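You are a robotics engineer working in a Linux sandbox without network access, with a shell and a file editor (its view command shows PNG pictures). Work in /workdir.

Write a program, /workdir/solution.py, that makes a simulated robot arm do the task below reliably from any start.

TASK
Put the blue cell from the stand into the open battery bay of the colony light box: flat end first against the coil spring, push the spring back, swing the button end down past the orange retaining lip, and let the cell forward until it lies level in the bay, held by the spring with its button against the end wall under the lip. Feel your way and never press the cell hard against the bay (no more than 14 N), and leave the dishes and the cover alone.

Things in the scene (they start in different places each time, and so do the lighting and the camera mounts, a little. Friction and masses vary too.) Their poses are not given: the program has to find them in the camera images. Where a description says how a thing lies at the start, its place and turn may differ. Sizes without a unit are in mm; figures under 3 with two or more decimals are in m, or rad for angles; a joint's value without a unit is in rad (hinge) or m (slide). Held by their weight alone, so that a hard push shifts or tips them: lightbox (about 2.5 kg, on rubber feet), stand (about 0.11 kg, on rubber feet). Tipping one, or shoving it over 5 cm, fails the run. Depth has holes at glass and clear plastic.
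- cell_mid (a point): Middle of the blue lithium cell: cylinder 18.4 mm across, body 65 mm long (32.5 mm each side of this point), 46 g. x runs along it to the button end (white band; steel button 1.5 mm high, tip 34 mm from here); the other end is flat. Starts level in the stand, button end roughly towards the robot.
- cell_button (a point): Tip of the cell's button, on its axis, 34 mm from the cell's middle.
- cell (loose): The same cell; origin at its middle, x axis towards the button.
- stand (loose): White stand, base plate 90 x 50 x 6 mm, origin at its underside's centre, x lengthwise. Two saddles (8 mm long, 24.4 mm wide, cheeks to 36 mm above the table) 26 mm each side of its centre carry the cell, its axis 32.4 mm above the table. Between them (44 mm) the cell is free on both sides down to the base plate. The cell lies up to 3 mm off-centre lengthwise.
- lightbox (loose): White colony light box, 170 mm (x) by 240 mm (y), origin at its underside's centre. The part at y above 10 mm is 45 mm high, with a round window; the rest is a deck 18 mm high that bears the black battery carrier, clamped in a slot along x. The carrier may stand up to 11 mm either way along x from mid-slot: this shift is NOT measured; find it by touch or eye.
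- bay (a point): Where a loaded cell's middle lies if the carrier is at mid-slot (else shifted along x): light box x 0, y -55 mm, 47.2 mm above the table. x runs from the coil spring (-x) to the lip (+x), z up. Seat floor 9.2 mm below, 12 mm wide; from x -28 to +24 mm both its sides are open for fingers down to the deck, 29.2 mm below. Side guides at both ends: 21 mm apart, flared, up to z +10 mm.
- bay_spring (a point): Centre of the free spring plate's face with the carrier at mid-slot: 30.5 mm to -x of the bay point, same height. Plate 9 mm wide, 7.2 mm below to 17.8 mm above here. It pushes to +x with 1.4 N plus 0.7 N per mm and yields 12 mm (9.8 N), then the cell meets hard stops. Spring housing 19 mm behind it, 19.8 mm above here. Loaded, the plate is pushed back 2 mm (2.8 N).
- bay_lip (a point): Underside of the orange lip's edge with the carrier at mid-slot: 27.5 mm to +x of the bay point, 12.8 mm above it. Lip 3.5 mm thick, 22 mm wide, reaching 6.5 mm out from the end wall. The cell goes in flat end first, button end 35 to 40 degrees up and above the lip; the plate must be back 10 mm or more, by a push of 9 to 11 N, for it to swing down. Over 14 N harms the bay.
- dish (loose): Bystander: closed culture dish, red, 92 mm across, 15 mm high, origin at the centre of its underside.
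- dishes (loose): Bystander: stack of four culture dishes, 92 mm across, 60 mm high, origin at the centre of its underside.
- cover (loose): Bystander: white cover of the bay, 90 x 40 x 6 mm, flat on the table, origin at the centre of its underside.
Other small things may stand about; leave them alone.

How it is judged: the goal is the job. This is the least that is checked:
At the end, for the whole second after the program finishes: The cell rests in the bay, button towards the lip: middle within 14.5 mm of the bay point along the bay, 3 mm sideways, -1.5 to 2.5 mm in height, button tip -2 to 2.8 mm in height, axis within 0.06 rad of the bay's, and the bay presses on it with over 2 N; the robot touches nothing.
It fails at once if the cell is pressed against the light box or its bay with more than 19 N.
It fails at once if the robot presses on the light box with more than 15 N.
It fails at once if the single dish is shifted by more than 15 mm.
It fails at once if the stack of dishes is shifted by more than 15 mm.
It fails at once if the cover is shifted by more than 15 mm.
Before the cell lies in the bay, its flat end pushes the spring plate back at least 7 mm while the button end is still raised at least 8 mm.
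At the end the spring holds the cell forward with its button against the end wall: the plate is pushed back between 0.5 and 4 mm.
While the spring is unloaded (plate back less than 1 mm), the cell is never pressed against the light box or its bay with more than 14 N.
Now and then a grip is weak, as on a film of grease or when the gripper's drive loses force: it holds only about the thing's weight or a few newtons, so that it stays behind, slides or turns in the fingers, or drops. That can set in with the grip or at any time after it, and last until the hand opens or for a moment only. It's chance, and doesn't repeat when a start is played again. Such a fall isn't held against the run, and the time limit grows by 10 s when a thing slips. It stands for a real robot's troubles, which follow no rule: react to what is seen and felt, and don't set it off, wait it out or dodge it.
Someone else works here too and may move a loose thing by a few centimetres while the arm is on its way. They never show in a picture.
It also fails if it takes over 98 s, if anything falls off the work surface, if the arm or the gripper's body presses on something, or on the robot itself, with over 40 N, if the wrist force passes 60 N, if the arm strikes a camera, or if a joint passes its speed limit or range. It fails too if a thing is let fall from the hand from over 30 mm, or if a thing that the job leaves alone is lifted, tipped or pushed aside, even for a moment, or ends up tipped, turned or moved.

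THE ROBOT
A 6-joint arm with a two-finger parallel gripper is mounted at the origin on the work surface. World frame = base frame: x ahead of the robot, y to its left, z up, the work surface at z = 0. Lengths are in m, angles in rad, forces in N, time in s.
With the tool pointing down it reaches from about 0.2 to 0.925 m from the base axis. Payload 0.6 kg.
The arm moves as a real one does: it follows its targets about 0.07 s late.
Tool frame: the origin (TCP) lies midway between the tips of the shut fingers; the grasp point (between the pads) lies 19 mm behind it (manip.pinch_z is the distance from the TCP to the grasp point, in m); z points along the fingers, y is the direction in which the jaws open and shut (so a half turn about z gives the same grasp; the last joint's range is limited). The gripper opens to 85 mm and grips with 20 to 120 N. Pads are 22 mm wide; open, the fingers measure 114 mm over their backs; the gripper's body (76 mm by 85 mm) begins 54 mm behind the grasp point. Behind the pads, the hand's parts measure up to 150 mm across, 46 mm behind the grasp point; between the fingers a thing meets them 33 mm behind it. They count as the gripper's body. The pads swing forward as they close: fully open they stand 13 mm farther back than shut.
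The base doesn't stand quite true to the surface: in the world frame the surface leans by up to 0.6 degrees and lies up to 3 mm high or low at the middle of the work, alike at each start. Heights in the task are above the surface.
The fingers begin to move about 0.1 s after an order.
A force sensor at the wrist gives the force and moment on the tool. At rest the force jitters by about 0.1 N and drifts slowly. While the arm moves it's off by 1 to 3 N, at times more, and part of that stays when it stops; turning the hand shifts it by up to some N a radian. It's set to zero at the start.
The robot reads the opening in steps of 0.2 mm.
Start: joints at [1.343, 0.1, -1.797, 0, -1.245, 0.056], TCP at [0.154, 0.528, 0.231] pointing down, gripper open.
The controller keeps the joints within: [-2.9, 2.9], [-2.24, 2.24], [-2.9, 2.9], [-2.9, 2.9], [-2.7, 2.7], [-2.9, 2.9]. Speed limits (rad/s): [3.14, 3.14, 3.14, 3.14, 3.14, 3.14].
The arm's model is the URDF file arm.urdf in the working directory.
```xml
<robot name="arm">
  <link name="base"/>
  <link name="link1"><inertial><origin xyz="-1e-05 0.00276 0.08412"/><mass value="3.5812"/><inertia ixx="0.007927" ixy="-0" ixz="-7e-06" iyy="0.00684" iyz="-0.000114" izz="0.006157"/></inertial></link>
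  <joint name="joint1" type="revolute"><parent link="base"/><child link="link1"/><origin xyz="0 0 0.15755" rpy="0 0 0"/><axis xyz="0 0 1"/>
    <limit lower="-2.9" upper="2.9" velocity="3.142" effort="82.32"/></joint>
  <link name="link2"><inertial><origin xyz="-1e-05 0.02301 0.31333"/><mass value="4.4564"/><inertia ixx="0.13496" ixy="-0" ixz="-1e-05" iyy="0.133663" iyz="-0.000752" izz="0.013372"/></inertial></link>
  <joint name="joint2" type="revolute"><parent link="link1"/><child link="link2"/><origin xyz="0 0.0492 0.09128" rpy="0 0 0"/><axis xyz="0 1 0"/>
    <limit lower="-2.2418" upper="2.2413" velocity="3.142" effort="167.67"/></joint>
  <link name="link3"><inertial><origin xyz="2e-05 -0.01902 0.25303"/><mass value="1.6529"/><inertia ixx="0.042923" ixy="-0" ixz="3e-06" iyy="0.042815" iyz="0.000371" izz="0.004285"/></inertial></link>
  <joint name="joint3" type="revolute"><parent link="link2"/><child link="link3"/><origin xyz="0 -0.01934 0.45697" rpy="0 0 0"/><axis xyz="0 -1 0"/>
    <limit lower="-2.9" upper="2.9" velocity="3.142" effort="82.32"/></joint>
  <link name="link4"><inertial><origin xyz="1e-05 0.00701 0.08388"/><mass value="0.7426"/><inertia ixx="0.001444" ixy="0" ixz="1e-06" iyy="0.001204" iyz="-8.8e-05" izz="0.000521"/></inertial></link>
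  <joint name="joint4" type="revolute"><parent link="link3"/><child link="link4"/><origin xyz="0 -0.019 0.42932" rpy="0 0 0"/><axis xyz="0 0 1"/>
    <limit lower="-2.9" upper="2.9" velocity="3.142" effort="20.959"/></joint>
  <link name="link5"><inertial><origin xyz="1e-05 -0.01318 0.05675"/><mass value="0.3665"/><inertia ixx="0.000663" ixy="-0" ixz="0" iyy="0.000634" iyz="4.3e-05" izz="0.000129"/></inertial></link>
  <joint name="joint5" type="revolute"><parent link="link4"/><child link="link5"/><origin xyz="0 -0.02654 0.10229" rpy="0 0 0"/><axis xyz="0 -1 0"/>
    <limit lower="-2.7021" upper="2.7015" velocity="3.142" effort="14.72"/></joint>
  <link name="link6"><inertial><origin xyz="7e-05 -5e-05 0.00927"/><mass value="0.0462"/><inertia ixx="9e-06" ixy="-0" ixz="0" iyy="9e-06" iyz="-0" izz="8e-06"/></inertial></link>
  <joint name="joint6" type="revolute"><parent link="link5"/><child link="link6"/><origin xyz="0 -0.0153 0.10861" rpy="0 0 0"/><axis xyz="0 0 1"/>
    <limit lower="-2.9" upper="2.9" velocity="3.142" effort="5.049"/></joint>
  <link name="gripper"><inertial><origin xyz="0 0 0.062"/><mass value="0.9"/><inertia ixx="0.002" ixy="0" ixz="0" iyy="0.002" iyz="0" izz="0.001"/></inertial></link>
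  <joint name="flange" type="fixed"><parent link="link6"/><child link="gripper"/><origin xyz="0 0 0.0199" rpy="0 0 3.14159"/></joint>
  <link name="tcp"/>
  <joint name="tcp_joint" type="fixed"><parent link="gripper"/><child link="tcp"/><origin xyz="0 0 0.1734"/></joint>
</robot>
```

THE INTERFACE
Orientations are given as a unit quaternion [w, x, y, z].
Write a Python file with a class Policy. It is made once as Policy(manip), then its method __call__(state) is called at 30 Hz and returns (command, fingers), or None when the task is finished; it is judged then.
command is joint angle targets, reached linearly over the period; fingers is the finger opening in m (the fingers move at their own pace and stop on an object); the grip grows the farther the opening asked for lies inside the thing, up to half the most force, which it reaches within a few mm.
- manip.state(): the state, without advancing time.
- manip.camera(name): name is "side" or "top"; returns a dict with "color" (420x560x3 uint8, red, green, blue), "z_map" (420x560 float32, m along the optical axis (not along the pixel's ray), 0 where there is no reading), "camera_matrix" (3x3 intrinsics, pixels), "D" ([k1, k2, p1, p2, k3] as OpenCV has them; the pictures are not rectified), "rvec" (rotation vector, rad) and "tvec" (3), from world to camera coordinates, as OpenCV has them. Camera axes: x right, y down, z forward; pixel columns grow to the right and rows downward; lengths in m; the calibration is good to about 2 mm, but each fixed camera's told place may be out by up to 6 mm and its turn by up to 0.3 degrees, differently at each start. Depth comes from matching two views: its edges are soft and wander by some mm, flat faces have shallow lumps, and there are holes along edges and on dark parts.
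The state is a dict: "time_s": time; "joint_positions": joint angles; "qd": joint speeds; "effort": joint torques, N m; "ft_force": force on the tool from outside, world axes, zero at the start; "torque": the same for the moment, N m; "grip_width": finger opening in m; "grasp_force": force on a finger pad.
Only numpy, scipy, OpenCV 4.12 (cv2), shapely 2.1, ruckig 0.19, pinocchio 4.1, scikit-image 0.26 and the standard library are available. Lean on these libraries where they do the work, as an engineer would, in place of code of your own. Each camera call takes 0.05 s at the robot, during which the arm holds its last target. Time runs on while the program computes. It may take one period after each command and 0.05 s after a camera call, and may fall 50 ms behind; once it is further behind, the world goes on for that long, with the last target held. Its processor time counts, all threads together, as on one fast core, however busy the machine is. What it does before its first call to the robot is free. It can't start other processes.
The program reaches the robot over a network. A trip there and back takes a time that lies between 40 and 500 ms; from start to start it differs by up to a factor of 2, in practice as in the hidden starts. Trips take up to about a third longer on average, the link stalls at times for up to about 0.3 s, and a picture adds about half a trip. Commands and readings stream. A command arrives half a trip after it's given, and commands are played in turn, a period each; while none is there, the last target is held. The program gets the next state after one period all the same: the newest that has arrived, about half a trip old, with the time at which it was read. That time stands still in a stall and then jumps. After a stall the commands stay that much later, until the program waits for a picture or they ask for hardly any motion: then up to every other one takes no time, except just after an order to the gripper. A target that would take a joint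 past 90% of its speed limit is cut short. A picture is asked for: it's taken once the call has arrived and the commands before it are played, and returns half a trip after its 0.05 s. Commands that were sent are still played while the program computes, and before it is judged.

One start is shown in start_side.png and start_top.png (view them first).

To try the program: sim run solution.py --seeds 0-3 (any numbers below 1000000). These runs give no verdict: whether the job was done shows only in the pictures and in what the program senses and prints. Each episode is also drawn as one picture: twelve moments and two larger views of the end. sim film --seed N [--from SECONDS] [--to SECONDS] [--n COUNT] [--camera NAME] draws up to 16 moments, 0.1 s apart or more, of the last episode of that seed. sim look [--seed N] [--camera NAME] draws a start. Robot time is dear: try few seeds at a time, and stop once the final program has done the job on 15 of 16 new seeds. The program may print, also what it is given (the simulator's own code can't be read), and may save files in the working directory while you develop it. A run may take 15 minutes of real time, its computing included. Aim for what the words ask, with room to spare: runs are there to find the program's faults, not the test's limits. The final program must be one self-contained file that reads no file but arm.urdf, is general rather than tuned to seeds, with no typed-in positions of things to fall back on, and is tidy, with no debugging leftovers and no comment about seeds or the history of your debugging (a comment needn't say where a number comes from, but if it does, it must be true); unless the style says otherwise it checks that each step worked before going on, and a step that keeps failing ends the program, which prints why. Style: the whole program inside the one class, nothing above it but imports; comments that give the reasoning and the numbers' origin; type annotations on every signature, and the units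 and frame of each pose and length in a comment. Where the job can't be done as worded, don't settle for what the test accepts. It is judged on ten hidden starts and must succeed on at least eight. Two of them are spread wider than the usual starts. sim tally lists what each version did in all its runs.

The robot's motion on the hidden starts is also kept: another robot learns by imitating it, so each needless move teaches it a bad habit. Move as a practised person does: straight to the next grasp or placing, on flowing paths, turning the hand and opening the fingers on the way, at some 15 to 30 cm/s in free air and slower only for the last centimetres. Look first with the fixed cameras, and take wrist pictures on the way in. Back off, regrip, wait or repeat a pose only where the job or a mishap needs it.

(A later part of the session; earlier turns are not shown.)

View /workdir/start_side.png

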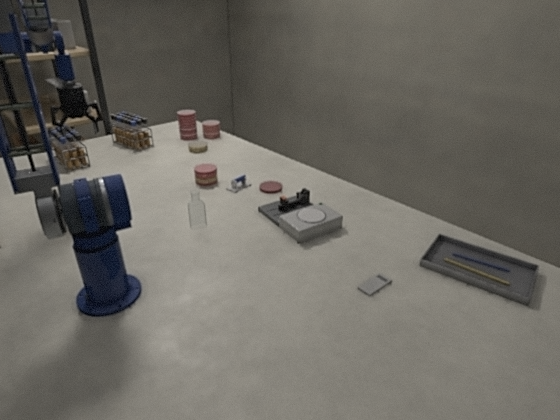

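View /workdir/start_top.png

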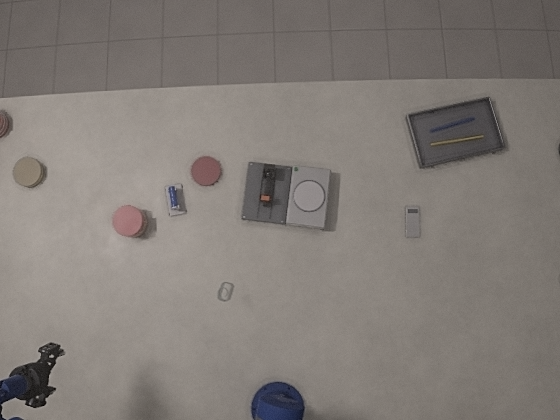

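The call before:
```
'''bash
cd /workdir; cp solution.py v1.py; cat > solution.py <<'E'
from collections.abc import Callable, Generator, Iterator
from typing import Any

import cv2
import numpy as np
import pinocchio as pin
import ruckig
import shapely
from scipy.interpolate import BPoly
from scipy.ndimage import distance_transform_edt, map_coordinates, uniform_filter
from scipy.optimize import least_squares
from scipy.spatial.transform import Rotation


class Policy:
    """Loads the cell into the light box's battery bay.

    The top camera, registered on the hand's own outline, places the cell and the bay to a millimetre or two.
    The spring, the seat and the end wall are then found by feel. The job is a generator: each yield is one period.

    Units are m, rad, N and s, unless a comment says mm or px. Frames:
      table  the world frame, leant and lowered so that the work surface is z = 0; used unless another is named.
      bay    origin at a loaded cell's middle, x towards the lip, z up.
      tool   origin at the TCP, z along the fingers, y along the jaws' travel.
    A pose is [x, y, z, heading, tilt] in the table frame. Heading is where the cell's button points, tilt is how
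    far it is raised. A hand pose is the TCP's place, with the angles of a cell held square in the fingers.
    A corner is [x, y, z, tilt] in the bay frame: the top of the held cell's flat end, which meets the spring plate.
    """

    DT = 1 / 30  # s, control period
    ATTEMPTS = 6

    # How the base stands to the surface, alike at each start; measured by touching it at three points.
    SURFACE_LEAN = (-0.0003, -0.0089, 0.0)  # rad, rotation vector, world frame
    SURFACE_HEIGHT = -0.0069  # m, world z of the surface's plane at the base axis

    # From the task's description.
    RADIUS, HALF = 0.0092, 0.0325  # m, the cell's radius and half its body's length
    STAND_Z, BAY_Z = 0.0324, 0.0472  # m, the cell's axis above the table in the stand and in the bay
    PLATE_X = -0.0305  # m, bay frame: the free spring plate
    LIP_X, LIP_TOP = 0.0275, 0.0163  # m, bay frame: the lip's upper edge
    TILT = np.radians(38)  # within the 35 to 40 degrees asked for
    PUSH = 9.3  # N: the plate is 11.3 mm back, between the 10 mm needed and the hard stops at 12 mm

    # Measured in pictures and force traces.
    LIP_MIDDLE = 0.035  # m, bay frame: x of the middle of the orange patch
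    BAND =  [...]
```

```text
seed 1: ran (73.85 s, 0.34 s of it while the program computed)
  peaks (forces smoothed over 0.04 s; joint_speed as a share of its limit): {'wrist_N': 14.81, 'joint_speed': 0.4}
  printed:
    ID 23709.68
    DBG reg top [-5.25  2.18] 61 0.19
    DBG fix [  4.8 -11.8  -0.    0.8]
    DBG cell [0.6019 0.2355 0.0318] z 0.0309 slope -0.07 size 0.0203 0.0576
    DBG ends [0.97 0.76] [ 0.0034 -0.0169] 7.1 toward robot 1.0
    DBG bay [ 0.6268 -0.0389  0.0635] 3.4556 0.0042 [-2. -1.]
    DBG reg side [1.1  1.35] 39 0.17
    DBG reg top [ 0.38 -0.42] 37 0.16
    DBG fix [  4.  -10.4   0.2   3. ]
    DBG stayed 0.96 (16, 16)
    DBG cell [0.601  0.2364 0.0318] z 0.0309 slope -0.07 size 0.0202 0.0574
    DBG ends [0.97 0.77] [ 0.0034 -0.0169] 7.0 toward robot 1.0
    DBG bay [ 0.6262 -0.0371  0.0635] 3.4539 0.0042 [-1.7 -0.1]
    At 5.7 s the cell slipped out of the fingers.
    DBG bay [ 0.626  -0.0371  0.0635] 3.456 0.0039 [-1.5 -0.1]
    DBG cell [0.6008 0.2356 0.0326] z 0.0308 slope -0.13 size 0.0204 0.0569
    DBG ends [0.99 0.86] [ 0.0115 -0.0171] 8.5 toward robot 1.0
    DBG final [ -57.9 -268.   -16.8] -0.257 -0.131
    DBG final [ -57.9 -268.   -16.8] -0.257 -0.131
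    DBG crowding [0. 0. 0. 0.]
    DBG bay [ 0.6261 -0.037   0.0635] 3.4558 0.004 [-1.7 -0. ]
    DBG cell [0.5872 0.1266 0.008 ] z 0.0076 slope 0.06 size 0.0202 0.0574
    DBG ends [1.04 0.88] [ 0.0022 -0.0047] 3.3 toward robot 1.0
    DBG final [ -10.4 -167.5  -38. ] 0.004 0.0
    DBG final [ -10.4 -167.5  -38. ] 0.004 0.0
    DBG crowding [0.0005 0.0004 0.0004 0.0004]
    DBG held 43 0.14 [-50.   12.3 -16.6  -8.3] [-0.0402 -0.009 ]
    DBG stayed 0.99 (16, 16)
    DBG plate -1.7 [ 0.21 -0.17 -0.48] 15
    DBG pushed [-4.39e+01  1.00e-01  1.12e+01  6.69e+02] [ 9.06 -0.67  2.6 ] [-46.2   0.   11.2 663.2]
    At 29.6 s the cell met something hard in the bay.
    DBG cell [ 0.6266 -0.0347  0.0559] z 0.0538 slope 0.56 size 0.0213 0.0459
    DBG ends [0.93 0.16] [0.0107 0.0087] 8.2 toward robot 1.0
    DBG leaning [ 0.6245 -0.0357  0.0553  3.492   0.5079] 0.0607 0.46
    DBG final [ 1.1 -1.7 13.5] 0.036 0.46
    DBG final [ 1.1 -1.7 13.5] 0.036 0.46
    DBG plate -6.1 [ 0.36 -0.07 -0.2 ] 15
    DBG pushed [-4.970e+01  1.000e-01  1.110e+01  6.695e+02] [ 9.06 -0.79  2.18] [-51.9   0.   11.2 663.2]
    At 46.0 s the cell met something hard in the bay.
    DBG cell [ 0.629  -0.0338  0.0561] z 0.0544 slope 0.59 size 0.021 0.0472
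    DBG ends [0.85 0.22] [0.0093 0.0135] 5.2 toward robot 1.0
    DBG leaning [ 0.6269 -0.0347  0.0559  3.479   0.5325] 0.0601 0.438
    DBG final [-1.5 -1.9 12.9] 0.023 0.438
    DBG final [-1.5 -1.9 12.9] 0.023 0.438
    DBG pushed [-36.6  -2.5   7.6 443.6] [9.04 0.13 1.59] [-39.3  -2.8   7.9 437.3]
    At 54.4 s the cell met something hard in the bay.
    DBG cell [ 0.6281 -0.0317  0.0572] z 0.056 slope 0.55 size 0.0212 0.0471
    DBG ends [0.96 0.37] [0.0022 0.011 ] 3.7 toward robot 1.0
    DBG leaning [ 0.6259 -0.0326  0.0574  3.4879  0.5042] 0.0602 0.44
    DBG final [-1.1 -4.2 13. ] 0.032 0.44
    DBG final [-1.1 -4.2 13. ] 0.032 0.44
    DBG plate -5.6 [ 0.31 -0.19 -0.34] 14
    DBG pushed [-4.880e+01  1.000e-01  1.110e+01  6.693e+02] [ 9.04 -0.42  1.84] [-51.    0.   11.2 663.2]
    At 70.4 s the cell met something hard in the bay.
    DBG cell [ 0.6301 -0.0338  0.0545] z 0.0533 slope 0.46 size 0.0212 0.0474
    DBG ends [1.01 0.31] [0.0115 0.0071] 8.1 toward robot 1.0
    DBG leaning [ 0.6278 -0.0348  0.0546  3.5037  0.4287] 0.0599 0.431
    DBG final [-2.3 -1.5 12.7] 0.048 0.431
    DBG final [-2.3 -1.5 12.7] 0.048 0.431
    Giving up: the cell is not in the bay after 6 attempts.
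seed 2: ran (90.4 s, 0.21 s of it while the program computed)
  peaks (forces smoothed over 0.04 s; joint_speed as a share of its limit): {'wrist_N': 11.7, 'joint_speed': 0.32}; upsets: ['lightbox was moved 19 mm at 6.2 s']
  printed:
    ID 23709.97
    DBG reg top [-2.44 -2.76] 48 0.3
    DBG fix [-5.4 -5.7  0.4  0.1]
    DBG cell [0.5606 0.2488 0.0322] z 0.0297 slope -0.05 size 0.0203 0.0569
    DBG ends [1.07 0.95] [-0.0044 -0.0197] 4.9 toward robot 1.0
    DBG bay [ 0.5637 -0.0348  0.0635] 2.854 0.004 [-0.9 -0.2]
    DBG noreg side 10
    DBG reg top [ 1.47 -1.06] 52 0.21
    DBG fix [-7.3 -0.9  2.4  7.3]
    DBG stayed 0.96 (16, 16)
    DBG cell [0.5583 0.252  0.0322] z 0.0297 slope -0.05 size 0.0201 0.0565
    DBG ends [1.05 0.97] [-0.0044 -0.0197] 4.6 toward robot 1.0
    DBG bay [ 0.5621 -0.0296  0.0635] 2.8572 0.0041 [-1.2  0.3]
    DBG stayed 0.97 (22, 15)
    The light box has been moved.
    DBG bay [ 0.5783 -0.0382  0.0635] 2.8568 0.0047 [-1.   0.9]
    DBG stayed 0.98 (16, 16)
    DBG plate -0.1 [ 0.26  0.66 -0.5 ] 15
    DBG pushed [-42.5  -0.   11.1 669.3] [9.05 0.02 2.26] [-44.7   0.   11.2 663.2]
    At 19.9 s the cell met something hard in the bay.
    DBG bay [ 0.5796 -0.0388  0.0635] 2.8601 0.0042 [-1.3 -0.3]
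    DBG cell [ 0.5894 -0.0392  0.0568] z 0.0547 slope 0.4 size 0.0201 0.0513
    DBG ends [0.97 0.33] [0.0065 0.0077] 6.1 toward robot 1.0
    DBG final [-7.1 -2.4  8.6] -0.012 0.376
    DBG final [-7.1 -2.4  8.6] -0.012 0.376
    At 33.6 s the cell slid in the fingers instead of pushing the spring.
    DBG bay [ 0.5796 -0.0387  0.0635] 2.856 0.0042 [-1.2  0.4]
    DBG cell [ 0.5898 -0.0391  0.054 ] z 0.0534 slope 0.33 size 0.0203 0.0516
    DBG ends [1.02 0.35] [0.0081 0.0088] 6.6 toward robot 1.0
    DBG final [-7.1 -2.6  7.2] -0.02 0.316
    DBG final [-7.1 -2.6  7.2] -0.02 0.316
    At 47.3 s the cell slid in the fingers instead of pushing the spring.
    DBG bay [ 0.5794 -0.0386  0.0635] 2.855 0.0038 [-1.2  0.5]
    DBG cell [ 0.5892 -0.0389  0.0571] z 0.0563 slope 0.31 size 0.0201 0.0517
    DBG ends [1.02 0.31] [0.0034 0.0037] 7.0 toward robot 1.0
    DBG final [-6.7 -2.6 10. ] -0.014 0.301
    DBG final [-6.7 -2.6 10. ] -0.014 0.301
    At 60.4 s the cell slid in the fingers instead of pushing the spring.
    DBG bay [ 0.5792 -0.0385  0.0635] 2.8547 0.0042 [-1.2  0.4]
    DBG cell [ 0.5892 -0.0388  0.0572] z 0.0545 slope 0.28 size 0.0203 0.0519
    DBG ends [1.03 0.34] [0.0086 0.007 ] 7.3 toward robot 1.0
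    DBG final [-7.2 -2.7  8.1] -0.022 0.277
    DBG final [-7.2 -2.7  8.1] -0.022 0.277
    At 73.8 s the cell slid in the fingers instead of pushing the spring.
    DBG bay [ 0.5792 -0.0387  0.0635] 2.855 0.0043 [-1.3  0.2]
    DBG cell [ 0.5893 -0.0389  0.0565] z 0.0546 slope 0.21 size 0.0202 0.0517
    DBG ends [0.98 0.22] [0.0081 0.0031] 8.9 toward robot 1.0
    DBG final [-7.  -2.8  8.1] -0.015 0.211
    DBG final [-7.  -2.8  8.1] -0.015 0.211
    At 87.1 s the cell slid in the fingers instead of pushing the spring.
    DBG bay [ 0.5795 -0.0385  0.0635] 2.857 0.0041 [-1.   0.6]
    DBG cell [ 0.5892 -0.0387  0.0552] z 0.0539 slope 0.3 size 0.0204 0.0518
    DBG ends [1.  0.3] [0.0057 0.0058] 7.0 toward robot 1.0
    DBG final [-6.7 -2.6  7.6] -0.022 0.289
    DBG final [-6.7 -2.6  7.6] -0.022 0.289
    Giving up: the cell is not in the bay after 6 attempts.
seed 3: ran (26.71 s, 0.31 s of it while the program computed)
  peaks (forces smoothed over 0.04 s; joint_speed as a share of its limit): {'wrist_N': 12.29, 'joint_speed': 0.25}; upsets: ['lightbox was moved 25 mm at 6.4 s']
  printed:
    ID 23710.03
    DBG reg top [0.99 0.01] 65 0.2
    DBG fix [-0.1  2.3 -0.  -0.1]
    DBG cell [0.5389 0.1673 0.0331] z 0.0309 slope 0.02 size 0.0213 0.0598
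    DBG ends [1.01 0.92] [ 0.0002 -0.0229] 6.7 toward robot 1.0
    DBG bay [ 0.5453 -0.1497  0.0635] 3.1996 0.0043 [-1.3 -0.5]
    DBG noreg side 35
    DBG reg top [ 0.74 -0.49] 35 0.18
    DBG fix [-1.1  4.4  0.5  3.2]
    DBG stayed 0.99 (16, 16)
    DBG cell [0.5378 0.1689 0.0331] z 0.0309 slope 0.02 size 0.0212 0.0596
    DBG ends [1.01 0.93] [-0.0002 -0.0237] 6.7 toward robot 1.0
    DBG bay [ 0.5445 -0.1472  0.0635] 3.1964 0.0045 [-1.8 -0.3]
    DBG stayed 0.99 (8, 15)
    The light box has been moved.
    DBG bay [ 0.5314 -0.1258  0.0635] 3.1962 0.0047 [-1.7  0.1]
    DBG stayed 0.97 (16, 16)
    DBG plate 0.6 [ 0.1   0.43 -1.27] 15
    DBG pushed [-4.140e+01  2.000e-01  1.120e+01  6.689e+02] [9.02 1.2  2.31] [-43.7   0.   11.2 663.2]
    At 23.2 s the cell met something hard in the bay.
    DBG bay [ 0.5317 -0.126   0.0635] 3.1914 0.0046 [-2.  -0.1]
    DBG cell [ 0.5369 -0.1235  0.0459] z 0.0428 slope -0.11 size 0.0222 0.0537
    DBG ends [0.74 0.25] [0.0128 0.0097] 5.7 toward robot 1.0
    DBG final [-2.6 -2.  -4.4] -0.02 0.0
    DBG final [-2.6 -2.  -4.4] -0.02 0.0
    The cell lies in the bay.
seed 4: ran (56.0 s, 0.28 s of it while the program computed)
  peaks (forces smoothed over 0.04 s; joint_speed as a share of its limit): {'wrist_N': 12.13, 'joint_speed': 0.28}
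  printed:
    ID 23709.95
    DBG reg top [-0.78  0.76] 68 0.24
    DBG fix [ 1.7 -1.7 -0.1  0.1]
    DBG cell [0.4131 0.2345 0.0322] z 0.0314 slope 0.05 size 0.0212 0.0599
    DBG ends [0.79 0.71] [ 0.0008 -0.0167] 5.2 toward robot 1.0
    DBG bay [ 0.5098 -0.087   0.0635] 2.8411 0.0037 [-0.  -2.8]
    DBG reg side [-0.71  0.46] 51 0.1
    DBG reg top [0.61 0.57] 50 0.17
    DBG fix [ 3.8 -0.4  4.   0.7]
    DBG stayed 0.97 (16, 16)
    DBG cell [0.4143 0.2359 0.0322] z 0.0314 slope 0.05 size 0.0212 0.0598
    DBG ends [0.79 0.71] [ 0.0008 -0.0167] 5.2 toward robot 1.0
    DBG bay [ 0.5117 -0.0851  0.0635] 2.8464 0.0038 [-0.3 -2.7]
    DBG held 54 0.18 [-3.3 27.6 12.  -1.1] [ 0.0992 -0.0023]
    DBG stayed 1.0 (16, 16)
    DBG plate -1.3 [-0.47 -0.94 -0.18] 15
    DBG pushed [-4.410e+01 -1.000e-01  1.110e+01  6.694e+02] [ 9.   -0.91  2.44] [-46.4   0.   11.2 663.2]
    At 19.2 s the cell met something hard in the bay.
    DBG bay [ 0.5125 -0.0857  0.0635] 2.8459 0.0041 [-0.5 -2.6]
    DBG cell [ 0.5201 -0.0884  0.0512] z 0.0489 slope 0.14 size 0.0214 0.0558
    DBG ends [1.06 0.52] [0.0094 0.0058] 6.3 toward robot 1.0
    DBG final [-5.3  0.5  2.1] 0.004 0.135
    DBG final [-5.3  0.5  2.1] 0.004 0.135
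    At 33.7 s the cell slid in the fingers instead of pushing the spring.
    DBG bay [ 0.5128 -0.0854  0.0635] 2.8468 0.0041 [-0.2 -2.5]
    DBG cell [ 0.52   -0.0884  0.0504] z 0.0481 slope 0.06 size 0.0214 0.0564
    DBG ends [1.08 0.41] [0.0137 0.0061] 8.6 toward robot 1.0
    DBG final [-5.   0.8  0.9] -0.009 0.0
    DBG final [-5.   0.8  0.9] -0.009 0.0
    At 38.1 s the cell slid in the fingers instead of pushing the spring.
    DBG bay [ 0.5128 -0.0854  0.0635] 2.8462 0.0042 [-0.2 -2.1]
    DBG cell [ 0.5198 -0.089   0.0503] z 0.0471 slope 0.0 size 0.0213 0.0562
    DBG ends [1.05 0.41] [0.0159 0.0049] 9.2 toward robot 1.0
    DBG final [-5.1  1.4 -0.1] -0.007 0.0
    DBG final [-5.1  1.4 -0.1] -0.007 0.0
    At 52.4 s the cell slid in the fingers instead of pushing the spring.
    DBG bay [ 0.5126 -0.0857  0.0635] 2.8446 0.0039 [-0.5 -2.8]
    DBG cell [ 0.5192 -0.0895  0.052 ] z 0.0487 slope 0.02 size 0.0213 0.0563
    DBG ends [1.03 0.44] [0.0117 0.0039] 7.9 toward robot 1.0
    DBG final [-4.8  1.8  1.5] -0.002 0.0
    DBG final [-4.8  1.8  1.5] -0.002 0.0
    The cell lies in the bay.
seed 1 drawn, picture: /workdir/pics/film_13_1.png
seed 2 drawn, picture: /workdir/pics/film_13_2.png
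seed 3 drawn, picture: /workdir/pics/film_13_3.png
seed 4 drawn, picture: /workdir/pics/film_13_4.png
4 run
```

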